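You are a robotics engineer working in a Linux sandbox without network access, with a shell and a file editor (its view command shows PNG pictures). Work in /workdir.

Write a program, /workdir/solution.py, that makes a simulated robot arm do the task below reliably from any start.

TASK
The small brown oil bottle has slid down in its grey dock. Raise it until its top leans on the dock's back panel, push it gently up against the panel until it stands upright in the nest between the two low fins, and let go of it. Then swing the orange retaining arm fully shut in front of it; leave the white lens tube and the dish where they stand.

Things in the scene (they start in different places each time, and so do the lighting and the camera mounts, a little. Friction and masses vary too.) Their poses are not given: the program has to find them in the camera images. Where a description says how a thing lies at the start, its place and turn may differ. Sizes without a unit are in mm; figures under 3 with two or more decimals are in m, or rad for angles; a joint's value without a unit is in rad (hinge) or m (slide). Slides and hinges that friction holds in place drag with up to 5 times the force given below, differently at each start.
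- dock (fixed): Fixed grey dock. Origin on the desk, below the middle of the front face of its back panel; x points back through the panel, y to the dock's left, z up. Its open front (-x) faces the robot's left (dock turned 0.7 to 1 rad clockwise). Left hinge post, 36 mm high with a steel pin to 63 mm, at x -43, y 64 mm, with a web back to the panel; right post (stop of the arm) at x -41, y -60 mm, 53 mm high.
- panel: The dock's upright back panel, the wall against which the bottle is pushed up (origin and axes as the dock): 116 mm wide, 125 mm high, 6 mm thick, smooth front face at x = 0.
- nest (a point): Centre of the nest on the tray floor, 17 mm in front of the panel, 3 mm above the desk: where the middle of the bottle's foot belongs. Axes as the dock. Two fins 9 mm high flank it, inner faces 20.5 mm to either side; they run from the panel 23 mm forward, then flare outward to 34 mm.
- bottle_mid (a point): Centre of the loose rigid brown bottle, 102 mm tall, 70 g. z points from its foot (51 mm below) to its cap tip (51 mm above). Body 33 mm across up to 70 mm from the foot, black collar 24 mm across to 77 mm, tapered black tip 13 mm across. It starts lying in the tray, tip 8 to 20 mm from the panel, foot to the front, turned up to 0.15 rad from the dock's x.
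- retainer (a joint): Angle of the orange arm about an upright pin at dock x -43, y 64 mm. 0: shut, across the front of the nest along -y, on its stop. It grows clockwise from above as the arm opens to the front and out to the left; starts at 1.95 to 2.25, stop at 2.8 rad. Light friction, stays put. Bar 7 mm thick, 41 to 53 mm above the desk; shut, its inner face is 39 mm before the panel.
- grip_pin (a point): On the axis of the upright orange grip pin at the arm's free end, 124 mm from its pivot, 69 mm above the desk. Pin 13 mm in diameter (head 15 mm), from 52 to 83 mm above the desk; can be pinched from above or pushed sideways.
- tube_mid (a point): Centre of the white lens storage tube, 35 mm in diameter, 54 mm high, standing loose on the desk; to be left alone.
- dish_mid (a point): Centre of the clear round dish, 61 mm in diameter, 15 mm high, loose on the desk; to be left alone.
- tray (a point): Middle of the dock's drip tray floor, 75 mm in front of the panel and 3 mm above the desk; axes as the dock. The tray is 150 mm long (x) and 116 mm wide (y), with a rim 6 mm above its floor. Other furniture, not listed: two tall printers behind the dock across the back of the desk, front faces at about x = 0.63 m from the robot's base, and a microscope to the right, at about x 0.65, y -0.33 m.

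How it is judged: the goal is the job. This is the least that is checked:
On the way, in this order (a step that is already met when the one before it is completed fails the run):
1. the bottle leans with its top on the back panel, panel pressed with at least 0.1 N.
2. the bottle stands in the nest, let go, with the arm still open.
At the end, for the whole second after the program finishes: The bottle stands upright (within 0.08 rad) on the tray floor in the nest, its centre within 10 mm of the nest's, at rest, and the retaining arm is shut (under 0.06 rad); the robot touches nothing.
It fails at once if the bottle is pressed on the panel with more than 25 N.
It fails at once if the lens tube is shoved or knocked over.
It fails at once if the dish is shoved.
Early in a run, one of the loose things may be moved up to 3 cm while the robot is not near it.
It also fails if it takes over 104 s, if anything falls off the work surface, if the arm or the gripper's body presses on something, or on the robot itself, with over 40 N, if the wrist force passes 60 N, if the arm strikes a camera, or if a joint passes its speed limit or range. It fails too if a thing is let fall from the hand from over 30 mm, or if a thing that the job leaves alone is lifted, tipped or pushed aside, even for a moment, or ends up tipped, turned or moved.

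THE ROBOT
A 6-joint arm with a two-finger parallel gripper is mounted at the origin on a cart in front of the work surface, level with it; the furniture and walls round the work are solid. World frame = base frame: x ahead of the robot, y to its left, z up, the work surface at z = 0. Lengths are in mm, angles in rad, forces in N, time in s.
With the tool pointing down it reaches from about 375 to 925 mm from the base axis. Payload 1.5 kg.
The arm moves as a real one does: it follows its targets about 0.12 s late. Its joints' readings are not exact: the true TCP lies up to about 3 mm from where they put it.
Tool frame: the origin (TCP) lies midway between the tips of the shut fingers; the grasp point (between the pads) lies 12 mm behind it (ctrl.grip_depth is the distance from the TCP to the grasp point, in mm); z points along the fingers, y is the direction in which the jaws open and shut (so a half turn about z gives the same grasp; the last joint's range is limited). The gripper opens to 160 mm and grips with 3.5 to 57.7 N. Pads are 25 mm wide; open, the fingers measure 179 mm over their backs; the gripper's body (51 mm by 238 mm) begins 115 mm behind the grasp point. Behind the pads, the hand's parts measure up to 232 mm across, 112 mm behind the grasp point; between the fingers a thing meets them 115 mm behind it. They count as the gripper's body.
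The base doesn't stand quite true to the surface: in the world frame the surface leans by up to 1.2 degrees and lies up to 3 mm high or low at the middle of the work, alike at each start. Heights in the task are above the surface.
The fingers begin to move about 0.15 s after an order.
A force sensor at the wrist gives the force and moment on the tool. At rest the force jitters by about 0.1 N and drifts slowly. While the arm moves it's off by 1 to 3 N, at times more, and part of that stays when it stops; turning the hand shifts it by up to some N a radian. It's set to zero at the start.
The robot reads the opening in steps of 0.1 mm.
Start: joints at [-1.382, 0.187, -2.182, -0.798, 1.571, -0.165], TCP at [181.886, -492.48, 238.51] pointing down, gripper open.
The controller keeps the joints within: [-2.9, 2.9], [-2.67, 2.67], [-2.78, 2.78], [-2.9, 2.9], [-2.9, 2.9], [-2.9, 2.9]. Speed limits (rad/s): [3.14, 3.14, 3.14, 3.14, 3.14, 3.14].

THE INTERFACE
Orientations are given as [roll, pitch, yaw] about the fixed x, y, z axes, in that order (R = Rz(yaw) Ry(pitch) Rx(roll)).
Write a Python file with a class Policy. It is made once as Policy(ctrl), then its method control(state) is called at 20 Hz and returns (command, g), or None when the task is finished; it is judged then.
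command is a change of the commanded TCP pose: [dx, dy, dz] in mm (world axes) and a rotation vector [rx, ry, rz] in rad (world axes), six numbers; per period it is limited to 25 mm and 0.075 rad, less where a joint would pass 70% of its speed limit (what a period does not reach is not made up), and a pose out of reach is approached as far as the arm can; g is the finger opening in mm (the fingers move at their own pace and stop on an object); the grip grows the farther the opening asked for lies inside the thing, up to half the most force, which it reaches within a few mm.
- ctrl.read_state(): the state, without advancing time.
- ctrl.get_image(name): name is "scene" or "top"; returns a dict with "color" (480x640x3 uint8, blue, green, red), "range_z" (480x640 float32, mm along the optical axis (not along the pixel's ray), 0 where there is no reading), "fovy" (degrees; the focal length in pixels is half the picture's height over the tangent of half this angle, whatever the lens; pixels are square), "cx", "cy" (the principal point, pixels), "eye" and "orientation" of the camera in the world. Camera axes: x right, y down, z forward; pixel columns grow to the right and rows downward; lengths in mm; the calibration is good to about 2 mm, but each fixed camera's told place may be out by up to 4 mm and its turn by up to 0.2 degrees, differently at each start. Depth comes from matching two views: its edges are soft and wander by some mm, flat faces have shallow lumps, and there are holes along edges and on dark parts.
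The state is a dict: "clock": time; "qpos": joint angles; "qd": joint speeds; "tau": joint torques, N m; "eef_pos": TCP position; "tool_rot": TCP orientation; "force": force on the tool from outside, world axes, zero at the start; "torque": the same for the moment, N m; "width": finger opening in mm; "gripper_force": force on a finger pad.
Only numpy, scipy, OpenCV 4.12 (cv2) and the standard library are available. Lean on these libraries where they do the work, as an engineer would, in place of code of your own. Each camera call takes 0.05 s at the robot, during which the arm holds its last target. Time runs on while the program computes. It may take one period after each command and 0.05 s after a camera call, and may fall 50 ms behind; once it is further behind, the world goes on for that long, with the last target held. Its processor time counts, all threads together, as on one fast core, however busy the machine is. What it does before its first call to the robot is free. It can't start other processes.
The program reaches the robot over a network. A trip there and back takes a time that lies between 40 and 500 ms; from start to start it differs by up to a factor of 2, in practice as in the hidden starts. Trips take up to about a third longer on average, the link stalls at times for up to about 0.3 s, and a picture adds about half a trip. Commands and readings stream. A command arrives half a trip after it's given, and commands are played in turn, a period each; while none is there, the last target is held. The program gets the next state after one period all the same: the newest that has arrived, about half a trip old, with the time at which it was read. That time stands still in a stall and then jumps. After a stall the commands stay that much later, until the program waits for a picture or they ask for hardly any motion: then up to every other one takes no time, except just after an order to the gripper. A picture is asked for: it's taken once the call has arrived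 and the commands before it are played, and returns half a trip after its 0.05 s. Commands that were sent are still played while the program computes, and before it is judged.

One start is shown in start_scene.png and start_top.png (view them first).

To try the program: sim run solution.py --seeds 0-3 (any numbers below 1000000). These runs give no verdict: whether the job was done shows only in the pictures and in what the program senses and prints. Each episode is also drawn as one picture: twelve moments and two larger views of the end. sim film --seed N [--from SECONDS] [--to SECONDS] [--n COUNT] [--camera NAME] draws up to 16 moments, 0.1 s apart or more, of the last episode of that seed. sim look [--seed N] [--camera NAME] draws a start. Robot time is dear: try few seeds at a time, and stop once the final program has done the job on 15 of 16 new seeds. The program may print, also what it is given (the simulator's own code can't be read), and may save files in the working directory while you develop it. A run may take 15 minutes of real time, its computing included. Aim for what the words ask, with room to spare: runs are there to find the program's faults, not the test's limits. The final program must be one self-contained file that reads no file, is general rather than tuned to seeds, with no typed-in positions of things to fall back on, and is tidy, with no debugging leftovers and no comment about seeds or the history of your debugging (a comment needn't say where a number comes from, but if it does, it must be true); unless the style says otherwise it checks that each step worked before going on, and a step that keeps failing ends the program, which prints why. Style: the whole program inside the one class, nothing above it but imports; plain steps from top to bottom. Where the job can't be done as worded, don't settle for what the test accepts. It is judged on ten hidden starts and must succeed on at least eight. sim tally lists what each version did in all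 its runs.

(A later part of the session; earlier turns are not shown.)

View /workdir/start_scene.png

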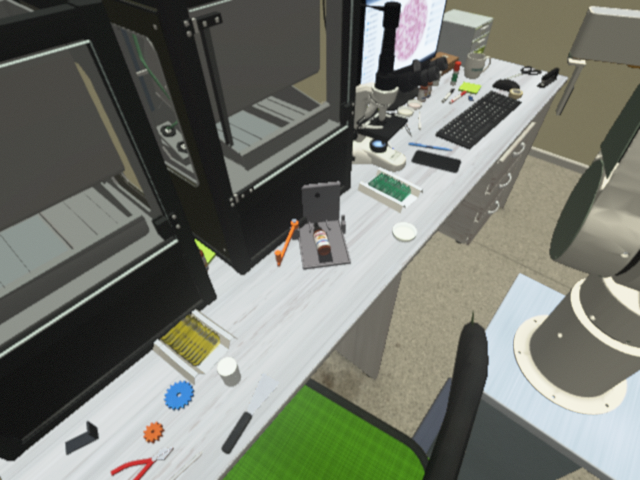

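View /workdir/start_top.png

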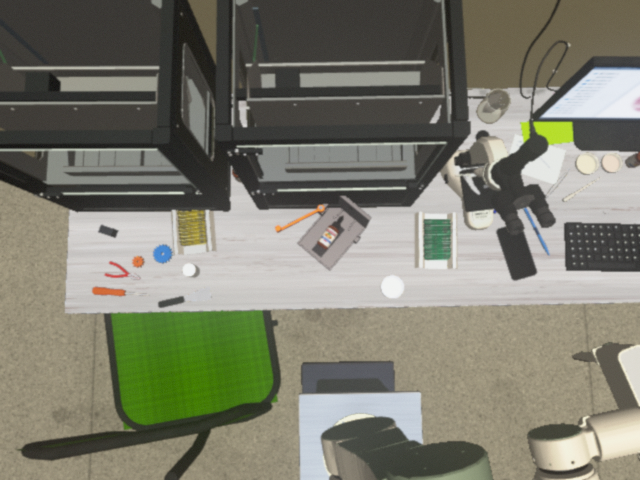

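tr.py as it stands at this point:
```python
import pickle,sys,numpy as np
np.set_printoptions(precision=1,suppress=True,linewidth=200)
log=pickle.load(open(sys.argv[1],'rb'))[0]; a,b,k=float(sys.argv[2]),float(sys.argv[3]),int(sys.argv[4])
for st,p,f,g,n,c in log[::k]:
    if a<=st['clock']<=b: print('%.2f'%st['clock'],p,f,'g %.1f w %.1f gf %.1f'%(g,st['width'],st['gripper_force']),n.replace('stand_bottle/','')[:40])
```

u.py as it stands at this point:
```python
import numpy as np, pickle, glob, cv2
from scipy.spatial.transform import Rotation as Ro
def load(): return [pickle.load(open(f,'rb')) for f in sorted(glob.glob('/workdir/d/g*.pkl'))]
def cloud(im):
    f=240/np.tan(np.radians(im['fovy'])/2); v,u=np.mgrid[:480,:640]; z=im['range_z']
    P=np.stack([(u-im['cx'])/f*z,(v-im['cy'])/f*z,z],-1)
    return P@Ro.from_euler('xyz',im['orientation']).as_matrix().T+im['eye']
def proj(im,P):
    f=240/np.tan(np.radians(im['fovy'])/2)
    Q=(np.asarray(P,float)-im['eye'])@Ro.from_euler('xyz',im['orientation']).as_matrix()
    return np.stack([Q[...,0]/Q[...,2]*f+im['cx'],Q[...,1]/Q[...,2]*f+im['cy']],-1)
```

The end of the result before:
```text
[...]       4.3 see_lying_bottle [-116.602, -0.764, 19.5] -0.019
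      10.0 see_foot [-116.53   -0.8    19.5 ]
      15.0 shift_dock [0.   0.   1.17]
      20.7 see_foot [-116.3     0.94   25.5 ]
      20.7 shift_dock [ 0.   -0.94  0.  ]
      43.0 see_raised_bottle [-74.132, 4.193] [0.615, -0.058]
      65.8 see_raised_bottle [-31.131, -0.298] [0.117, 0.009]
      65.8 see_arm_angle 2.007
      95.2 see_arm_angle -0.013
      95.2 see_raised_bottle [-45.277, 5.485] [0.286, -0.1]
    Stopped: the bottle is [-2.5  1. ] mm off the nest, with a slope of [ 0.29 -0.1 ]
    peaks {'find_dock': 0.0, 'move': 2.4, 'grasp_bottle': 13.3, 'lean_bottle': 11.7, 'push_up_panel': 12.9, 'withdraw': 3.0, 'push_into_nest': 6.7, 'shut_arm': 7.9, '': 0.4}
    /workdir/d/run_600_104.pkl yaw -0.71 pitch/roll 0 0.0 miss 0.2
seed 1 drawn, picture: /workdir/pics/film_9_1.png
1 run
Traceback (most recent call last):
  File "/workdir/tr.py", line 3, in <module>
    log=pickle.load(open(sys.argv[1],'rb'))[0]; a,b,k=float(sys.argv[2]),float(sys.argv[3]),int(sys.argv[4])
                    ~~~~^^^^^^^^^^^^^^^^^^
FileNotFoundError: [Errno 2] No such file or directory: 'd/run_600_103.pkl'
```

```bash
cd /workdir; python3 tr.py d/run_600_104.pkl 0 104 6
cat > iv.py <<'E'
from u import *
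import sys
rows=[]
for fn in sys.argv[1:]:
  log,ims,seen=pickle.load(open(fn,'rb')); T=[]
  for n,im in ims[-8:]:
    u,v=proj(im,seen[n][0]+seen[n][1].apply([-50,10,40])); T.append(cv2.resize(cv2.getRectSubPix(im['color'],(90,90),(float(u),float(v))),(270,270),interpolation=cv2.INTER_CUBIC) if len(sys.argv)>2 else cv2.resize(cv2.getRectSubPix(im['color'],(90,90),(float(u),float(v))),(450,450),interpolation=cv2.INTER_CUBIC))
  T+=[T[0]*0]*(8-len(T))
  rows+= [np.hstack(T[1:])] if len(sys.argv)>2 else [np.hstack(T[:4]),np.hstack(T[4:])]
cv2.imwrite('r.png',np.vstack(rows))
E
python3 iv.py d/run_600_104.pkl
```

View /workdir/r.png

```text
0.00 [  66.5 -724.6  243.6] [0. 0. 0.] g 47.0 w 160.0 gf 0.0 find_dock/wait
0.86 [  66.5 -724.7  243.7] [-0.1 -0.1 -0.1] g 47.0 w 159.7 gf 0.0 move/follow
1.15 [  65.1 -710.7  242.9] [-0.2 -0.9 -0.7] g 47.0 w 107.9 gf 0.0 move/follow
1.47 [  57.6 -659.1  237.2] [ 0.   0.8 -0.5] g 47.0 w 49.5 gf 0.0 move/follow
1.77 [  47.  -589.   229.3] [-0.6  0.   0.2] g 47.0 w 47.0 gf 0.0 move/follow
2.07 [  33.3 -500.3  219. ] [-0.4  0.5 -0.1] g 47.0 w 47.0 gf 0.0 move/follow
2.38 [  19.  -406.7  208.6] [-0.4  1.4  0.7] g 47.0 w 47.0 gf 0.0 move/follow
2.67 [   5.7 -329.   198.4] [-0.5  1.3  0.8] g 47.0 w 47.0 gf 0.0 move/follow
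2.97 [  -3.3 -271.4  191.4] [-0.9  1.2  0.1] g 47.0 w 47.0 gf 0.0 move/follow
3.25 [  -6.8 -246.   187.8] [-0.3  2.1 -0.5] g 47.0 w 47.0 gf 0.0 move/follow
3.57 [  -6.7 -244.4  187.4] [-0.5  1.  -0.1] g 47.0 w 47.0 gf 0.0 move/follow
3.86 [  -6.6 -244.4  187.3] [-0.6  1.3 -0.1] g 47.0 w 47.0 gf 0.0 move/follow
4.16 [  -6.7 -244.3  187.3] [-0.7  1.1 -0.1] g 47.0 w 47.0 gf 0.0 move/follow
5.26 [  -6.7 -244.2  187.3] [-0.8  1.  -0.1] g 47.0 w 47.0 gf 0.0 grasp_bottle/move/follow
5.53 [  -9.3 -236.4  185.8] [0.1 0.7 0.5] g 47.0 w 47.0 gf 0.0 grasp_bottle/move/follow
5.86 [ -24.8 -193.6  177.2] [0.1 0.5 0.2] g 47.0 w 47.0 gf 0.0 grasp_bottle/move/follow
6.14 [ -45.2 -137.4  165.8] [-0.3  1.3  0.2] g 47.0 w 47.0 gf 0.0 grasp_bottle/move/follow
6.46 [-69.2 -71.7 152.3] [-0.3  1.2 -0.7] g 47.0 w 47.0 gf 0.0 grasp_bottle/move/follow
6.75 [-85.7 -25.5 143.1] [0.  1.2 0.1] g 47.0 w 47.0 gf 0.0 grasp_bottle/move/follow
7.06 [-93.6  -4.9 138.9] [ 0.   0.9 -0.4] g 47.0 w 47.0 gf 0.0 grasp_bottle/move/follow
7.33 [-93.5  -4.7 139.3] [0.2 0.3 0.2] g 47.0 w 47.0 gf 0.0 grasp_bottle/move/follow
7.67 [-93.5  -4.5 139.8] [-0.1  0.3  0.1] g 47.0 w 47.0 gf 0.0 grasp_bottle/move/follow
7.96 [-93.5  -4.5 139.9] [-0.   0.2 -0.1] g 47.0 w 47.0 gf 0.0 grasp_bottle/move/follow
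8.26 [-93.4  -4.5 139.9] [-0.   0.3  0.2] g 47.0 w 47.0 gf 0.0 grasp_bottle/move/follow
8.57 [-91.9  -3.1 114.6] [-0.1  0.5  0.1] g 47.0 w 47.0 gf 0.0 grasp_bottle/move/follow
8.85 [-92.5  -3.7  66.3] [ 0.4  0.6 -0.6] g 47.0 w 47.0 gf 0.0 grasp_bottle/move/follow
9.16 [-92.5  -2.3  55.3] [0.2 0.5 0.4] g 47.0 w 47.0 gf 0.0 grasp_bottle/move/follow
9.45 [-93.1  -2.5  55.4] [-0.1  0.5  0.2] g 47.0 w 47.0 gf 0.0 grasp_bottle/move/follow
9.77 [-93.2  -2.6  55.3] [0.1 0.6 0.3] g 47.0 w 47.0 gf 0.0 grasp_bottle/move/follow
10.33 [-93.3  -2.8  54.9] [0.1 0.6 0. ] g 47.0 w 47.0 gf 0.0 grasp_bottle/move/follow
10.62 [-93.2  -2.6  53. ] [0.6 0.7 0.1] g 47.0 w 47.0 gf 0.0 grasp_bottle/move/follow
10.93 [-93.6  -2.7  35.2] [0.  0.6 0.4] g 47.0 w 47.0 gf 0.0 grasp_bottle/move/follow
11.21 [-93.5  -2.3  18. ] [0.1 0.4 0.1] g 47.0 w 47.0 gf 0.0 grasp_bottle/move/follow
11.53 [-93.2  -1.8  12.1] [0.4 0.6 0.4] g 47.0 w 47.0 gf 0.0 grasp_bottle/move/follow
11.84 [-93.2  -1.8  12.1] [0.2 0.3 0.2] g 47.0 w 47.0 gf 0.0 grasp_bottle/move/follow
12.12 [-93.2  -1.8  12.1] [ 0.4  0.5 -0.1] g 47.0 w 47.0 gf 0.0 grasp_bottle/move/follow
12.43 [-93.2  -1.8  12.1] [0.2 0.4 0.1] g 47.0 w 47.0 gf 0.0 grasp_bottle/feel/wait
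12.73 [-93.2  -1.8  12.1] [0.1 0.4 0.2] g 47.0 w 47.0 gf 0.0 grasp_bottle/feel/wait
13.04 [-93.3  -1.8  11.9] [0.1 0.4 0.3] g 47.0 w 47.0 gf 0.0 grasp_bottle/feel
13.32 [-93.5  -2.2  10.9] [-0.1  0.6  0.3] g 47.0 w 47.0 gf 0.0 grasp_bottle/feel
13.62 [-93.4  -2.1  10.1] [0.2 0.8 0.2] g 47.0 w 47.0 gf 0.0 grasp_bottle/feel
13.93 [-93.3  -1.9   9.2] [-0.2  0.7 -0.1] g 47.0 w 47.0 gf 0.0 grasp_bottle/feel
14.24 [-93.3  -1.9   8.3] [-0.1  0.9  0.2] g 47.0 w 47.0 gf 0.0 grasp_bottle/feel
14.54 [-93.3  -1.8   7.4] [-0.2  0.7  0.1] g 47.0 w 47.0 gf 0.0 grasp_bottle/feel
14.83 [-93.3  -1.8   6.6] [-0.1  0.7  0.1] g 47.0 w 47.0 gf 0.0 grasp_bottle/feel
15.12 [-93.3  -1.8   4.8] [-2.2 -1.8  6.1] g 47.0 w 47.0 gf 2.9 grasp_bottle/move/follow
15.43 [-93.3  -1.8   4.8] [-2.3 -2.   5.5] g 47.0 w 47.0 gf 2.7 grasp_bottle/move/follow
15.72 [-93.2  -1.6   5.7] [ 0.1  0.4 -0.1] g 47.0 w 47.0 gf 0.0 grasp_bottle/move/follow
16.02 [-93.1  -1.6   6. ] [-0.1  0.4 -0.1] g 47.0 w 47.0 gf 0.0 grasp_bottle/move/follow
16.33 [-93.3  -1.8   5.9] [-0.2  0.4  0. ] g 47.0 w 47.0 gf 0.0 grasp_bottle/move/follow
16.63 [-93.3  -1.8   5.9] [-0.2  0.4 -0.1] g 31.5 w 47.0 gf 0.0 grasp_bottle/pinch/set_fingers/wait
16.93 [-93.3  -1.9   5.9] [-0.1  0.1 -0. ] g 31.5 w 33.3 gf 0.0 grasp_bottle/pinch/set_fingers/wait
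17.22 [-93.3  -1.9   5.9] [-0.2  0.1  0.1] g 31.5 w 31.6 gf 7.8 grasp_bottle/pinch/set_fingers/wait
17.52 [-93.3  -1.9   5.9] [-0.1  0.3 -0.1] g 31.0 w 31.6 gf 7.8 grasp_bottle/pinch/wait
17.83 [-93.3  -1.9   5.9] [-0.3  0.3 -0.2] g 31.0 w 31.5 gf 21.0 grasp_bottle/carry/move/follow
18.13 [-93.3  -1.7  10.6] [ 0.   0.7 -0.5] g 31.0 w 31.5 gf 21.0 grasp_bottle/carry/move/follow
18.43 [-93.4  -1.7  12.1] [-0.1  0.4 -0.4] g 31.0 w 31.5 gf 21.0 grasp_bottle/carry/move/follow
18.74 [-93.4  -1.8  12.1] [ 0.   0.5 -0.6] g 31.0 w 31.5 gf 21.0 grasp_bottle/carry/move/follow
19.02 [-93.4  -1.8  12. ] [ 0.1  0.3 -0.5] g 31.0 w 31.5 gf 21.0 grasp_bottle/carry/move/follow
19.33 [-93.5  -1.9  11.8] [ 0.2  0.3 -0.5] g 31.0 w 31.5 gf 21.0 grasp_bottle/carry/move/follow
19.62 [-93.4  -1.8  11.7] [-0.   0.2 -0.8] g 31.0 w 31.5 gf 21.0 grasp_bottle/carry/move/follow
19.93 [-93.2  -0.9  11.8] [ 0.   0.3 -0.7] g 31.0 w 31.5 gf 21.0 grasp_bottle/carry/move/follow
20.23 [-93.3  -0.7  11.9] [-0.   0.5 -0.9] g 31.0 w 31.5 gf 21.0 grasp_bottle/carry/move/follow
20.52 [-93.3  -0.7  11.9] [ 0.1  0.4 -0.8] g 31.0 w 31.5 gf 21.0 grasp_bottle/carry/move/follow
21.11 [-93.3   0.3  11.9] [ 0.1  0.2 -0.9] g 31.0 w 31.5 gf 21.0 lean_bottle/carry/move/follow
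21.42 [-92.1   0.9  12.7] [ 0.2  0.7 -0.3] g 31.0 w 31.5 gf 21.0 lean_bottle/carry/move/follow
21.72 [-91.4   0.5  13.4] [ 0.3  0.5 -0.2] g 31.0 w 31.5 gf 21.0 lean_bottle/carry/move/follow
22.02 [-89.6   0.8  15.4] [-0.4  0.5 -0.6] g 31.0 w 31.5 gf 21.0 lean_bottle/carry/move/follow
22.31 [-88.2   0.9  17.2] [-0.6  0.9 -1.2] g 31.0 w 31.5 gf 21.0 lean_bottle/carry/move/follow
22.61 [-86.8   0.2  19.4] [-0.6  0.8 -0.2] g 31.0 w 31.5 gf 21.0 lean_bottle/carry/move/follow
22.90 [-85.5  -0.1  21.3] [-0.6  0.9 -0.2] g 31.0 w 31.5 gf 21.0 lean_bottle/carry/move/follow
23.21 [-83.9  -0.6  23.2] [-0.4  0.8 -0.2] g 31.0 w 31.5 gf 21.0 lean_bottle/carry/move/follow
23.52 [-77.2  -0.7  23.3] [-0.5  0.8 -0.5] g 31.0 w 31.5 gf 21.0 lean_bottle/carry/move/follow
23.80 [-67.1  -1.1  23.1] [-0.3  0.5 -0.3] g 31.0 w 31.5 gf 21.0 lean_bottle/carry/move/follow
24.10 [-60.5  -1.   23.2] [-0.6  0.1 -0.3] g 31.0 w 31.5 gf 21.0 lean_bottle/carry/move/follow
24.41 [-60.2  -0.9  23.1] [-0.8  0.5 -0.3] g 31.0 w 31.5 gf 21.0 lean_bottle/carry/move/follow
24.70 [-60.1  -0.9  23.2] [-0.9  0.6 -0.1] g 31.0 w 31.5 gf 21.0 lean_bottle/carry/move/follow
25.00 [-60.1  -0.9  23.2] [-0.6  0.5 -0.2] g 31.0 w 31.5 gf 21.0 lean_bottle/carry/move/follow
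25.32 [-60.1  -0.9  23.2] [-0.7  0.7 -0.1] g 31.0 w 31.5 gf 21.0 lean_bottle/slide_up_to/carry/move/follo
25.62 [-59.3  -0.9  23.1] [-0.7  0.7 -0.4] g 31.0 w 31.5 gf 21.0 lean_bottle/slide_up_to/carry/move/follo
25.91 [-56.8  -1.   23. ] [-0.8  0.8 -0.5] g 31.0 w 31.5 gf 21.0 lean_bottle/slide_up_to/carry/move/follo
26.21 [-53.1  -1.   23. ] [-0.6  1.  -0.4] g 31.0 w 31.5 gf 21.0 lean_bottle/slide_up_to/carry/move/follo
26.52 [-50.4  -0.8  22.1] [-5.8 -0.3 -0.4] g 31.0 w 31.5 gf 20.9 lean_bottle/slide_up_to/carry/move/follo
26.80 [-49.1  -0.6  20.9] [-7.7 -0.4 -1.5] g 31.0 w 31.5 gf 20.7 lean_bottle/slide_up_to/carry/move/follo
27.11 [-48.7  -0.4  20.8] [-8.9 -0.4 -1.2] g 31.0 w 31.5 gf 20.7 lean_bottle/slide_up_to/carry/move/follo
27.41 [-48.7  -0.4  20.8] [-9.  -0.3 -1.2] g 31.0 w 31.5 gf 20.7 lean_bottle/slide_up_to/carry/move/follo
27.71 [-48.7  -0.4  20.8] [-8.8 -0.3 -1.3] g 31.0 w 31.5 gf 20.7 lean_bottle/slide_up_to/carry/move/follo
28.01 [-48.7  -0.4  20.8] [-8.9 -0.3 -1.2] g 31.0 w 31.5 gf 20.7 lean_bottle/slide_up_to/feel/wait
28.30 [-48.7  -0.4  20.8] [-8.9 -0.3 -1.2] g 31.0 w 31.5 gf 20.7 lean_bottle/slide_up_to/feel/wait
28.60 [-48.7  -0.4  20.8] [-8.8 -0.4 -1.1] g 31.0 w 31.5 gf 20.7 lean_bottle/slide_up_to/feel
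28.90 [-48.4  -0.3  20.6] [-11.1  -0.9   2.7] g 31.0 w 31.5 gf 20.8 lean_bottle/slide_up_to/move/follow
29.21 [-48.3  -0.1  20.7] [-9.5 -0.6  0.1] g 37.0 w 31.5 gf 20.7 lean_bottle/let_go/set_fingers/wait
29.51 [-48.3  -0.1  20.8] [-9.3 -0.4  0.1] g 37.0 w 31.5 gf 20.7 lean_bottle/let_go/set_fingers/wait
29.82 [-45.6  -1.1  22.9] [-0.7  0.3  0. ] g 37.0 w 37.0 gf 0.0 lean_bottle/let_go/set_fingers/wait
30.11 [-45.7  -1.1  23.1] [-0.6  0.2  0.6] g 31.5 w 37.0 gf 0.0 push_up_panel/pinch/set_fingers/wait
30.41 [-45.8  -1.1  23. ] [-0.8  0.8  0.5] g 31.5 w 31.6 gf 6.5 push_up_panel/pinch/set_fingers/wait
30.71 [-45.8  -1.1  23. ] [-0.7  0.9  0.6] g 31.0 w 31.6 gf 6.7 push_up_panel/pinch/wait
31.00 [-45.8  -1.1  23. ] [-0.6  1.   0.5] g 31.0 w 31.5 gf 21.1 push_up_panel/carry/move/follow
31.30 [-45.9  -1.1  24.6] [-0.4  0.4 -0.1] g 31.0 w 31.5 gf 21.1 push_up_panel/carry/move/follow
31.60 [-45.9  -1.   25.1] [-0.5  0.3 -0.3] g 31.0 w 31.5 gf 21.1 push_up_panel/carry/move/follow
31.92 [-45.9  -1.1  25.1] [-0.6  0.5 -0.3] g 31.0 w 31.5 gf 21.1 push_up_panel/carry/move/follow
32.21 [-45.8  -1.1  25.1] [-0.6  0.4 -0.2] g 31.0 w 31.5 gf 21.1 push_up_panel/carry/move/follow
32.52 [-46.   -1.   25.1] [-0.9  0.4 -0.2] g 31.0 w 31.5 gf 21.1 push_up_panel/slide_up_to/carry/move/fol
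32.81 [-46.1  -1.   25.1] [-0.7  0.6 -0.2] g 31.0 w 31.5 gf 21.1 push_up_panel/slide_up_to/carry/move/fol
33.10 [-44.9  -0.5  24.4] [-6.8 -0.9 -0.4] g 31.0 w 31.5 gf 21.1 push_up_panel/slide_up_to/carry/move/fol
33.42 [-42.5   0.2  23.5] [-10.9  -0.2   0.1] g 31.0 w 31.5 gf 21.2 push_up_panel/slide_up_to/carry/move/fol
33.71 [-38.4   0.6  24.2] [-10.7   1.    0.9] g 31.0 w 31.5 gf 21.3 push_up_panel/slide_up_to/carry/move/fol
34.01 [-34.5   0.5  24.7] [-9.6  0.5  1.2] g 31.0 w 31.5 gf 21.3 push_up_panel/slide_up_to/carry/move/fol
34.30 [-32.2   0.4  24.9] [-9.3  0.4  1.5] g 31.0 w 31.5 gf 21.3 push_up_panel/slide_up_to/carry/move/fol
34.62 [-31.8   0.3  25. ] [-9.2  0.6  1.5] g 31.0 w 31.5 gf 21.3 push_up_panel/slide_up_to/feel/wait
34.91 [-31.8   0.3  25. ] [-9.1  0.5  1.5] g 31.0 w 31.5 gf 21.3 push_up_panel/slide_up_to/feel
35.21 [-31.6   0.4  24.9] [-10.6   0.    4.3] g 31.0 w 31.5 gf 21.3 push_up_panel/slide_up_to/move/follow
35.51 [-31.4   0.4  24.8] [-11.4  -0.5   5.9] g 47.0 w 31.5 gf 21.3 push_up_panel/let_go/set_fingers/wait
35.81 [-29.1  -1.   25.9] [0.3 0.1 0.8] g 47.0 w 40.9 gf 0.0 push_up_panel/let_go/set_fingers/wait
36.11 [-29.1  -0.9  26. ] [-0.6  0.4  0.6] g 47.0 w 47.0 gf 0.0 push_up_panel/let_go/set_fingers/wait
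36.41 [-29.3  -1.   25.9] [-0.8  0.6  0.6] g 47.0 w 47.0 gf 0.0 withdraw/move/follow
36.70 [-33.1  -1.7  31.1] [-0.2  0.4  0.8] g 47.0 w 47.0 gf 0.0 withdraw/move/follow
37.01 [-48.3  -0.7  50.5] [-0.5  0.3  1.1] g 47.0 w 47.0 gf 0.0 withdraw/move/follow
37.30 [-56.9  -0.6  61.5] [-0.7  0.7  0.7] g 47.0 w 47.0 gf 0.0 withdraw/move/follow
37.61 [-57.1  -0.9  61.3] [-0.5  0.8  0.4] g 47.0 w 47.0 gf 0.0 withdraw/move/follow
37.91 [-57.1  -1.   61.3] [-0.5  0.8  0.4] g 47.0 w 47.0 gf 0.0 withdraw/move/follow
38.22 [-57.2  -1.   61.3] [-0.6  0.7  0.4] g 47.0 w 47.0 gf 0.0 withdraw/move/follow
38.49 [-57.2  -1.   61.3] [-0.4  0.9  0.3] g 47.0 w 47.0 gf 0.0 withdraw/move/follow
38.81 [-57.7  -1.4  87.1] [0.1 1.  0.3] g 47.0 w 47.0 gf 0.0 withdraw/move/follow
38.92 [-57.7  -1.  107.4] [-0.9  0.3  0.1] g 47.0 w 47.0 gf 0.0 withdraw/move/follow
39.41 [-57.9  -2.2 144.5] [-1.   0.1 -0.8] g 47.0 w 47.0 gf 0.0 withdraw/move/follow
39.71 [-57.2  -1.1 151.2] [-0.5  0.5  0.8] g 47.0 w 47.0 gf 0.0 withdraw/move/follow
40.01 [-57.2  -1.1 151.1] [-0.8  0.4  0.5] g 47.0 w 47.0 gf 0.0 withdraw/move/follow
40.31 [-57.2  -1.1 151.1] [-0.8  0.5  0.5] g 47.0 w 47.0 gf 0.0 withdraw/park/move/follow
40.62 [-57.   -5.1 150.7] [-0.8  1.5 -0.2] g 47.0 w 47.0 gf 0.0 withdraw/park/move/follow
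40.90 [-49.5 -39.4 155.7] [-1.5  1.7  0.8] g 47.0 w 47.0 gf 0.0 withdraw/park/move/follow
41.22 [ -34.6 -107.3  165.7] [ 0.4  1.1 -0. ] g 47.0 w 47.0 gf 0.0 withdraw/park/move/follow
41.46 [ -23.  -164.9  174.5] [0.2 0.1 2.4] g 47.0 w 47.0 gf 0.0 withdraw/park/move/follow
41.81 [ -13.5 -221.2  181.7] [-1.1  0.4 -1. ] g 47.0 w 47.0 gf 0.0 withdraw/park/move/follow
42.11 [  -7.2 -244.9  186.7] [-0.1  0.2  0.5] g 47.0 w 47.0 gf 0.0 withdraw/park/move/follow
42.40 [  -6.7 -244.5  186. ] [-0.4  0.9  0.3] g 47.0 w 47.0 gf 0.0 withdraw/park/move/follow
42.69 [  -6.3 -244.1  186. ] [-0.6  1.1  0.2] g 47.0 w 47.0 gf 0.0 withdraw/park/move/follow
43.02 [  -6.3 -243.9  186.1] [-0.6  0.9  0.1] g 0.0 w 47.0 gf 0.0 push_into_nest/move/follow
43.60 [  -6.5 -242.8  185.9] [-0.4  0.2 -0.4] g 0.0 w 46.2 gf 0.0 push_into_nest/move/follow
43.90 [ -13.5 -221.   182.9] [ 0.1 -0.1  0. ] g 0.0 w 1.5 gf 0.0 push_into_nest/move/follow
44.20 [ -30.9 -170.5  175. ] [-0.2  0.9  0.3] g 0.0 w 0.5 gf 0.0 push_into_nest/move/follow
44.50 [ -54.3 -106.4  163.8] [-1.2  2.1  0.1] g 0.0 w 0.5 gf 0.0 push_into_nest/move/follow
44.79 [-75.3 -47.2 153.9] [-0.6  1.6  0.1] g 0.0 w 0.5 gf 0.0 push_into_nest/move/follow
45.11 [-89.3  -6.8 147.7] [-1.7  1.4 -0.2] g 0.0 w 0.5 gf 0.0 push_into_nest/move/follow
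45.40 [-91.    1.5 148.2] [-0.9  1.1  0.3] g 0.0 w 0.5 gf 0.0 push_into_nest/move/follow
45.69 [-90.9   1.4 148.2] [-1.1  1.  -0. ] g 0.0 w 0.5 gf 0.0 push_into_nest/move/follow
45.98 [-91.    1.6 148.2] [-1.2  1.  -0.1] g 0.0 w 0.5 gf 0.0 push_into_nest/move/follow
46.29 [-91.2   1.7 148.2] [-1.3  1.  -0.1] g 0.0 w 0.5 gf 0.0 push_into_nest/move/follow
46.60 [-90.9   2.2 148.3] [-1.4  0.8  0.6] g 0.0 w 0.5 gf 0.0 push_into_nest/move/follow
46.90 [-90.3   2.3 131.3] [-1.6  1.2 -0.1] g 0.0 w 0.5 gf 0.0 push_into_nest/move/follow
47.19 [-87.6   2.1 100.4] [-1.4  1.1 -0.1] g 0.0 w 0.5 gf 0.0 push_into_nest/move/follow
47.50 [-84.7   2.1  63.8] [-0.7  1.5  0.4] g 0.0 w 0.5 gf 0.0 push_into_nest/move/follow
47.80 [-82.5   1.8  34.3] [-1.3  1.3 -0.2] g 0.0 w 0.5 gf 0.0 push_into_nest/move/follow
48.10 [-81.2   1.7  23.4] [-1.3  1.1 -0.1] g 0.0 w 0.5 gf 0.0 push_into_nest/move/follow
48.39 [-81.1   2.   23.6] [-1.4  1.4  0.1] g 0.0 w 0.5 gf 0.0 push_into_nest/move/follow
48.70 [-81.1   2.   23.6] [-1.3  1.3  0.2] g 0.0 w 0.5 gf 0.0 push_into_nest/move/follow
49.00 [-81.1   1.8  23.3] [-1.1  1.2  0.3] g 0.0 w 0.5 gf 0.0 push_into_nest/move/follow
49.30 [-81.1   1.8  23.3] [-1.1  1.   0.4] g 0.0 w 0.5 gf 0.0 push_into_nest/move/follow
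49.59 [-80.6   1.5  23. ] [-1.3  1.   0.1] g 0.0 w 0.5 gf 0.0 push_into_nest/move/follow
49.90 [-78.5   1.4  22.4] [-1.2  0.9  0.5] g 0.0 w 0.5 gf 0.0 push_into_nest/move/follow
50.20 [-75.2   1.2  21.6] [-1.8  0.8  0.2] g 0.0 w 0.5 gf 0.2 push_into_nest/move/follow
50.51 [-70.7   0.9  20.6] [-1.7  0.8  0.4] g 0.0 w 0.5 gf 0.1 push_into_nest/move/follow
50.80 [-65.9   0.5  19.5] [-1.5  1.3  0.2] g 0.0 w 0.5 gf 0.1 push_into_nest/move/follow
51.11 [-60.7   0.1  18.2] [-1.6  1.1 -0.1] g 0.0 w 0.5 gf 0.1 push_into_nest/move/follow
51.40 [-56.1  -0.3  17.1] [-1.6  1.2  0.1] g 0.0 w 0.5 gf 0.1 push_into_nest/move/follow
51.71 [-51.9  -0.6  16.1] [-1.5  1.3 -0. ] g 0.0 w 0.5 gf 0.1 push_into_nest/move/follow
52.00 [-49.1  -0.8  15.4] [-1.5  1.  -0.1] g 0.0 w 0.5 gf 0.1 push_into_nest/move/follow
52.29 [-47.4  -0.9  15.1] [-1.4  1.  -0.1] g 0.0 w 0.5 gf 0.0 push_into_nest/move/follow
52.59 [-47.2  -0.9  15. ] [-1.2  1.1  0.1] g 0.0 w 0.5 gf 0.0 push_into_nest/move/follow
52.91 [-47.2  -1.   15. ] [-1.3  1.2  0.1] g 0.0 w 0.5 gf 0.0 push_into_nest/move/follow
53.20 [-47.2  -1.   15. ] [-1.6  1.1  0.2] g 0.0 w 0.5 gf 0.0 push_into_nest/move/follow
53.48 [-47.2  -1.   15. ] [-1.5  1.1  0.3] g 0.0 w 0.5 gf 0.0 push_into_nest/feel/wait
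53.78 [-47.2  -1.   15. ] [-1.4  1.2  0.1] g 0.0 w 0.5 gf 0.0 push_into_nest/feel
54.09 [-47.1  -0.9  15. ] [-1.4  0.9  0. ] g 0.0 w 0.5 gf 0.1 push_into_nest/feel
54.40 [-46.4  -0.9  15. ] [-1.6  1.1  0.2] g 0.0 w 0.5 gf 0.1 push_into_nest/feel
54.71 [-45.8  -0.9  15. ] [-1.5  1.  -0.1] g 0.0 w 0.5 gf 0.1 push_into_nest/feel
54.99 [-45.2  -0.9  15. ] [-1.7  1.3  0. ] g 0.0 w 0.5 gf 0.1 push_into_nest/feel
55.27 [-44.7  -1.   14.9] [-1.8  1.3  0.1] g 0.0 w 0.5 gf 0.1 push_into_nest/feel
55.59 [-44.1  -1.   14.9] [-1.6  1.3  0.2] g 0.0 w 0.5 gf 0.1 push_into_nest/feel
55.90 [-43.4  -1.   14.9] [-1.9  1.4 -0. ] g 0.0 w 0.5 gf 0.1 push_into_nest/feel
56.21 [-42.8  -1.   14.9] [-1.8  1.3  0.3] g 0.0 w 0.5 gf 0.1 push_into_nest/feel
56.50 [-42.2  -1.   14.9] [-1.6  1.1 -0.1] g 0.0 w 0.5 gf 0.1 push_into_nest/feel
56.78 [-41.7  -1.   14.9] [-1.6  1.1 -0.1] g 0.0 w 0.5 gf 0.1 push_into_nest/feel
57.10 [-41.1  -1.   14.9] [-1.9  1.2  0.1] g 0.0 w 0.5 gf 0.1 push_into_nest/feel
57.39 [-40.4  -1.   14.9] [-1.6  1.3  0. ] g 0.0 w 0.5 gf 0.1 push_into_nest/feel
57.70 [-40.   -0.9  14.9] [-2.3  1.2  0.5] g 0.0 w 0.5 gf 0.3 push_into_nest/feel
58.00 [-39.8  -0.9  14.8] [-4.5  0.6  1.8] g 0.0 w 0.5 gf 1.5 push_into_nest/move/follow
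58.30 [-39.7  -0.8  14.8] [-5.9  0.3  2.7] g 0.0 w 0.5 gf 2.2 push_into_nest/move/follow
58.60 [-41.7  -1.6  14.8] [-1.   1.3  0.3] g 0.0 w 0.5 gf 0.0 push_into_nest/move/follow
58.90 [-47.4  -1.3  14.4] [-1.3  1.3 -0.3] g 0.0 w 0.5 gf 0.0 push_into_nest/move/follow
59.15 [-47.9  -1.   14.8] [-1.3  1.2 -0.1] g 0.0 w 0.5 gf 0.0 push_into_nest/move/follow
59.51 [-47.9  -1.   14.9] [-1.3  1.1  0. ] g 0.0 w 0.5 gf 0.0 push_into_nest/move/follow
59.81 [-47.9  -1.   14.9] [-1.1  1.  -0.2] g 0.0 w 0.5 gf 0.0 push_into_nest/move/follow
60.10 [-47.9  -1.   14.9] [-1.2  0.9 -0.3] g 0.0 w 0.5 gf 0.0 withdraw/move/follow
60.41 [-50.6  -1.1  19.8] [-1.1  0.9 -1.1] g 0.0 w 0.5 gf 0.0 withdraw/move/follow
60.69 [-60.1  -0.7  39.3] [-1.4  0.9 -0.1] g 0.0 w 0.5 gf 0.0 withdraw/move/follow
61.00 [-67.9  -0.5  54.9] [-1.4  1.1  0.6] g 0.0 w 0.5 gf 0.0 withdraw/move/follow
61.29 [-68.4  -1.   54.9] [-1.4  0.8  0. ] g 0.0 w 0.5 gf 0.0 withdraw/move/follow
61.61 [-68.4  -1.   54.9] [-1.2  0.8  0.1] g 0.0 w 0.5 gf 0.0 withdraw/move/follow
61.88 [-68.4  -1.   54.9] [-1.1  1.   0.2] g 0.0 w 0.5 gf 0.0 withdraw/move/follow
62.19 [-68.4  -1.   55. ] [-1.2  0.9  0.1] g 0.0 w 0.5 gf 0.0 withdraw/move/follow
62.50 [-69.   -1.6  74.1] [-1.3  0.9 -1.3] g 0.0 w 0.5 gf 0.0 withdraw/move/follow
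62.78 [-69.1  -1.  123.2] [-1.5  1.3 -1.2] g 0.0 w 0.5 gf 0.0 withdraw/move/follow
63.10 [-69.   -0.8 152.5] [-1.2  0.8  0.6] g 0.0 w 0.5 gf 0.0 withdraw/park/move/follow
63.38 [-68.1  -4.2 150. ] [-1.5  1.6 -0.2] g 0.0 w 0.5 gf 0.0 withdraw/park/move/follow
63.70 [-58.  -41.4 156.9] [-1.3  2.2  0.9] g 0.0 w 0.5 gf 0.0 withdraw/park/move/follow
63.99 [ -42.  -103.2  166.4] [-0.5  2.1  0.5] g 0.0 w 0.5 gf 0.0 withdraw/park/move/follow
64.31 [ -23.3 -177.1  177.4] [-0.   0.8  0.4] g 0.0 w 0.5 gf 0.0 withdraw/park/move/follow
64.61 [ -11.2 -229.4  184.4] [0.3 0.6 0.8] g 0.0 w 0.5 gf 0.0 withdraw/park/move/follow
64.89 [  -6.6 -244.7  186.5] [0.1 1.2 0.5] g 0.0 w 0.5 gf 0.0 withdraw/park/move/follow
65.20 [  -6.4 -244.1  186. ] [-0.6  1.3  0.4] g 0.0 w 0.5 gf 0.0 withdraw/park/move/follow
65.50 [  -6.3 -243.9  186.1] [-0.3  1.2  0.3] g 0.0 w 0.5 gf 0.0 withdraw/park/move/follow
65.78 [  -6.3 -243.8  186.1] [-0.4  1.2  0.2] g 29.0 w 0.5 gf 0.0 shut_arm/move/follow
66.61 [  -6.3 -243.7  186.1] [-0.5  1.   0.4] g 29.0 w 0.5 gf 0.0 shut_arm/move/follow
66.94 [ -13.7 -228.8  184.4] [0.5 0.4 0.3] g 29.0 w 28.7 gf 0.0 shut_arm/move/follow
67.23 [ -31.  -193.2  180.8] [0.3 0.6 0.6] g 29.0 w 29.0 gf 0.0 shut_arm/move/follow
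67.53 [ -56.1 -141.9  175.3] [0.1 2.  0.4] g 29.0 w 29.0 gf 0.0 shut_arm/move/follow
67.84 [-88.1 -75.7 168.6] [0.1 1.  0.3] g 29.0 w 29.0 gf 0.0 shut_arm/move/follow
68.13 [-118.5  -14.2  161.7] [0.4 1.2 0.6] g 29.0 w 29.0 gf 0.0 shut_arm/move/follow
68.42 [-145.1   39.6  155.6] [-0.3  1.9 -0.3] g 29.0 w 29.0 gf 0.0 shut_arm/move/follow
68.74 [-165.    80.8  151.6] [-0.3  1.1  0.6] g 29.0 w 29.0 gf 0.0 shut_arm/move/follow
69.03 [-172.5   97.8  150.8] [-0.1  1.5  0.2] g 29.0 w 29.0 gf 0.0 shut_arm/move/follow
69.32 [-172.8   98.6  150.8] [-0.1  0.7  0.6] g 29.0 w 29.0 gf 0.0 shut_arm/move/follow
69.63 [-172.9   99.   151. ] [-0.2  0.6  0.6] g 29.0 w 29.0 gf 0.0 shut_arm/move/follow
69.92 [-173.   99.  151.] [-0.2  0.7  0.4] g 29.0 w 29.0 gf 0.0 shut_arm/move/follow
70.24 [-173.    99.   150.9] [-0.3  0.7  0.3] g 29.0 w 29.0 gf 0.0 shut_arm/move/follow
70.54 [-167.5  105.3  133.2] [-0.   1.   0.4] g 29.0 w 29.0 gf 0.0 shut_arm/move/follow
70.84 [-156.2  113.3   95.4] [-0.   1.5 -1.1] g 29.0 w 29.0 gf 0.0 shut_arm/move/follow
71.13 [-154.3  115.9   96.6] [-0.2  0.9  0.4] g 29.0 w 29.0 gf 0.0 shut_arm/move/follow
71.44 [-154.   115.7   96.7] [-0.3  0.9  0. ] g 29.0 w 29.0 gf 0.0 shut_arm/move/follow
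71.72 [-153.9  115.7   96.8] [-0.   1.2  0.1] g 29.0 w 29.0 gf 0.0 shut_arm/move/follow
72.03 [-153.9  115.7   96.8] [-0.2  1.2  0.1] g 29.0 w 29.0 gf 0.0 shut_arm/move/follow
72.33 [-153.8  115.9   95.7] [0.1 1.  0.4] g 29.0 w 29.0 gf 0.0 shut_arm/move/follow
72.63 [-154.   115.4   87.8] [-0.2  1.   0.7] g 29.0 w 29.0 gf 0.0 shut_arm/move/follow
72.94 [-153.9  115.3   77.9] [-0.3  1.   0.2] g 29.0 w 29.0 gf 0.0 shut_arm/move/follow
73.23 [-153.9  115.3   69.9] [-0.5  1.3 -0. ] g 29.0 w 29.0 gf 0.0 shut_arm/move/follow
73.53 [-153.8  115.3   66.3] [-0.4  1.  -0.1] g 29.0 w 29.0 gf 0.0 shut_arm/move/follow
73.83 [-154.   115.5   66.4] [-0.2  1.1  0.1] g 29.0 w 29.0 gf 0.0 shut_arm/move/follow
74.13 [-154.1  115.5   66.4] [-0.3  1.   0.1] g 29.0 w 29.0 gf 0.0 shut_arm/move/follow
74.44 [-154.1  115.4   66.3] [-0.   1.2  0.2] g 29.0 w 29.0 gf 0.0 shut_arm/move/follow
74.73 [-154.1  115.4   66.3] [-0.3  1.   0.2] g 12.5 w 29.0 gf 0.0 shut_arm/pinch/set_fingers/wait
75.04 [-153.8  115.2   66.3] [ 0.5  0.6 -0. ] g 12.5 w 13.7 gf 28.8 shut_arm/pinch/set_fingers/wait
75.33 [-153.8  115.2   66.3] [0.4 0.5 0.1] g 13.1 w 13.7 gf 28.8 shut_arm/pinch/wait
75.63 [-153.8  115.2   66.3] [0.5 0.5 0.1] g 13.1 w 13.7 gf 27.8 shut_arm/follow
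75.93 [-154.9  112.6   66.3] [2.5 2.  0.9] g 13.1 w 13.7 gf 27.8 shut_arm/follow
76.23 [-159.6  100.2   66.4] [ 4.5  2.8 -1.3] g 13.1 w 13.7 gf 27.8 shut_arm/follow
76.53 [-164.1   83.3   66.5] [ 4.8  2.6 -1.3] g 13.1 w 13.7 gf 27.9 shut_arm/follow
76.81 [-166.2   69.4   66.5] [ 2.5  3.7 -0.7] g 13.1 w 13.7 gf 27.8 shut_arm/follow
77.13 [-166.7   62.    66.5] [-0.7  3.3  2.1] g 13.1 w 13.7 gf 27.8 shut_arm/follow
77.42 [-166.6   61.7   66.5] [-2.8  3.7  3. ] g 13.1 w 13.7 gf 27.8 shut_arm/follow
77.73 [-166.6   61.6   66.5] [-4.9  3.6  4.5] g 13.1 w 13.7 gf 27.8 shut_arm/follow
78.03 [-166.6   61.6   66.5] [-5.2  3.7  4.5] g 13.1 w 13.7 gf 27.8 shut_arm/follow
78.34 [-166.6   61.6   66.5] [-5.1  3.7  4.7] g 23.0 w 13.7 gf 27.8 shut_arm/let_go/set_fingers/wait
78.64 [-163.7   58.5   65.5] [0.1 1.  0.1] g 23.0 w 22.9 gf 0.0 shut_arm/let_go/set_fingers/wait
78.92 [-163.7   58.7   65.7] [-0.5  1.3  0.5] g 23.0 w 23.1 gf 0.0 shut_arm/move/follow
79.24 [-163.7   58.7   65.7] [-0.1  1.1  0.2] g 23.0 w 23.1 gf 0.0 shut_arm/move/follow
79.54 [-163.7   58.6   65.7] [-0.5  1.1  0.3] g 23.0 w 23.1 gf 0.0 shut_arm/move/follow
79.83 [-163.7   58.6   65.6] [-0.3  1.1  0.1] g 23.0 w 23.1 gf 0.0 shut_arm/move/follow
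80.14 [-163.7   58.6   65.6] [-0.2  1.2  0.3] g 23.0 w 23.1 gf 0.0 shut_arm/move/follow
80.43 [-163.7   58.6   65.6] [-0.5  1.2  0.2] g 23.0 w 23.1 gf 0.0 shut_arm/follow
80.71 [-164.4   58.7   65.5] [-0.6  1.2  0.1] g 23.0 w 23.1 gf 0.0 shut_arm/follow
81.04 [-165.4   54.5   65.8] [-0.4  1.6 -0.2] g 23.0 w 23.1 gf 0.2 shut_arm/follow
81.34 [-164.9   44.2   66.1] [-2.2  1.1  0.2] g 23.0 w 23.1 gf 0.6 shut_arm/follow
81.63 [-160.8   29.5   66.4] [-1.7  1.6  0.2] g 23.0 w 23.1 gf 0.4 shut_arm/follow
81.93 [-153.8   11.7   67.2] [-1.6  1.8 -0.3] g 23.0 w 23.1 gf 0.3 shut_arm/follow
82.22 [-143.5   -7.    66.6] [-0.9  1.7  0.7] g 23.0 w 23.1 gf 0.2 shut_arm/follow
82.54 [-127.5  -25.9   66.4] [-0.8  0.8  0.2] g 23.0 w 23.1 gf 0.2 shut_arm/follow
82.83 [-110.3  -39.6   66.5] [-0.5  1.1  0.9] g 23.0 w 23.1 gf 0.2 shut_arm/follow
83.13 [-98.1 -46.7  66.6] [-1.8  0.9  0.9] g 23.0 w 23.1 gf 0.2 shut_arm/follow
83.44 [-79.8 -55.5  66.1] [-1.   1.3  0.4] g 23.0 w 23.1 gf 0.2 shut_arm/follow
83.72 [-64.8 -59.3  66.1] [-0.9  1.5  0.5] g 23.0 w 23.1 gf 0.1 shut_arm/follow
84.03 [-52.8 -61.   66.1] [-1.4  1.8  1.2] g 23.0 w 23.1 gf 0.1 shut_arm/follow
84.33 [-46.3 -61.2  66.1] [-1.4  0.7 -0. ] g 23.0 w 23.1 gf 0.1 shut_arm/follow
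84.63 [-45.2 -60.9  66.3] [-1.3  0.8  0.1] g 23.0 w 23.1 gf 0.1 shut_arm/follow
84.94 [-45.2 -60.9  66.3] [-1.6  0.8  0.1] g 23.0 w 23.1 gf 0.1 shut_arm/follow
85.24 [-45.1 -60.8  66.3] [-1.4  0.9  0.2] g 23.0 w 23.1 gf 0.1 shut_arm/follow
85.53 [-45.1 -60.9  66.3] [-1.5  0.9 -0. ] g 23.0 w 23.1 gf 0.1 shut_arm/feel/wait
85.82 [-45.1 -60.9  66.3] [-1.5  0.9  0.3] g 23.0 w 23.1 gf 0.1 shut_arm/feel
86.13 [-44.8 -60.9  66.2] [-1.4  0.9  0.4] g 23.0 w 23.1 gf 0.1 shut_arm/feel
86.43 [-43.9 -61.   66.2] [-1.7  0.8  0.6] g 23.0 w 23.1 gf 0.1 shut_arm/feel
86.72 [-43.1 -61.   66.2] [-1.6  0.9  0.5] g 23.0 w 23.1 gf 0.1 shut_arm/feel
87.03 [-42.3 -61.   66.2] [-1.6  0.6  0.2] g 23.0 w 23.1 gf 0.1 shut_arm/feel
87.33 [-41.5 -61.   66.2] [-1.5  0.6  0.4] g 23.0 w 23.1 gf 0.1 shut_arm/feel
87.63 [-40.7 -60.9  66.2] [-1.6  0.8  0.3] g 23.0 w 23.1 gf 0.1 shut_arm/feel
87.93 [-39.9 -61.   66.1] [-1.6  0.6  0.5] g 23.0 w 23.1 gf 0.1 shut_arm/feel
88.23 [-39.2 -60.9  66.1] [-1.5  0.9  0.4] g 23.0 w 23.1 gf 0.1 shut_arm/feel
88.53 [-38.4 -61.   66.1] [-1.4  1.   0.4] g 23.0 w 23.1 gf 0.1 shut_arm/feel
88.83 [-37.6 -61.   66.1] [-1.7  1.   0.3] g 23.0 w 23.1 gf 0.1 shut_arm/feel
89.13 [-37.2 -61.   66. ] [-3.4  0.2  1.5] g 23.0 w 23.1 gf 1.0 shut_arm/feel
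89.42 [-37.  -60.9  65.9] [-5.5 -1.   3.3] g 23.0 w 23.1 gf 2.0 shut_arm/feel
89.74 [-36.9 -60.9  65.9] [-6.3 -1.5  3.7] g 23.0 w 23.1 gf 2.5 shut_arm/move/follow
90.03 [-38.2 -60.9  66.8] [-1.   1.4  0.6] g 23.0 w 23.1 gf 0.0 shut_arm/move/follow
90.33 [-39.7 -61.   66.4] [-1.1  0.9  0.1] g 23.0 w 23.1 gf 0.0 shut_arm/move/follow
90.63 [-40.1 -60.9  66.3] [-0.9  1.   0.2] g 23.0 w 23.1 gf 0.0 shut_arm/move/follow
90.93 [-40.2 -60.9  66.3] [-1.  1. -0.] g 23.0 w 23.1 gf 0.0 shut_arm/withdraw/move/follow
91.23 [-40.2 -61.   66.4] [-1.2  1.  -0.6] g 23.0 w 23.1 gf 0.0 shut_arm/withdraw/move/follow
91.54 [-42.  -62.3  80.7] [-0.8  1.3  0.5] g 23.0 w 23.1 gf 0.0 shut_arm/withdraw/move/follow
91.83 [-44.4 -64.1 103.7] [-0.8  1.2  0.9] g 23.0 w 23.1 gf 0.0 shut_arm/withdraw/move/follow
92.13 [-45.7 -65.1 110.6] [-0.9  1.2 -0.4] g 23.0 w 23.1 gf 0.0 shut_arm/withdraw/move/follow
92.44 [-45.8 -65.1 110.6] [-1.3  1.1 -0.1] g 23.0 w 23.1 gf 0.0 shut_arm/withdraw/move/follow
92.73 [-45.8 -65.1 110.6] [-1.1  1.  -0.1] g 23.0 w 23.1 gf 0.0 shut_arm/withdraw/move/follow
93.01 [-45.8 -65.1 110.6] [-1.   1.3  0. ] g 23.0 w 23.1 gf 0.0 shut_arm/withdraw/move/follow
93.31 [-46.9 -66.3 111.3] [-1.3  0.7 -1.9] g 23.0 w 23.1 gf 0.0 shut_arm/withdraw/move/follow
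93.63 [-45.6 -64.4 150.4] [-1.4  1.   1.7] g 23.0 w 23.1 gf 0.0 shut_arm/withdraw/park/move/follow
93.93 [-46.1 -66.1 150.5] [-1.5  1.   0.2] g 23.0 w 23.1 gf 0.0 shut_arm/withdraw/park/move/follow
94.23 [-40.2 -90.4 155.7] [-1.5  2.1  0.2] g 23.0 w 23.1 gf 0.0 shut_arm/withdraw/park/move/follow
94.53 [ -28.5 -142.8  166.4] [-0.6  0.5  0.6] g 23.0 w 23.1 gf 0.0 shut_arm/withdraw/park/move/follow
94.84 [ -15.5 -201.9  178.4] [-0.2  1.2  0.2] g 23.0 w 23.1 gf 0.0 shut_arm/withdraw/park/move/follow
95.13 [  -8.3 -238.6  184.9] [-0.2  0.6 -0.1] g 23.0 w 23.1 gf 0.0 shut_arm/withdraw/park/move/follow
```

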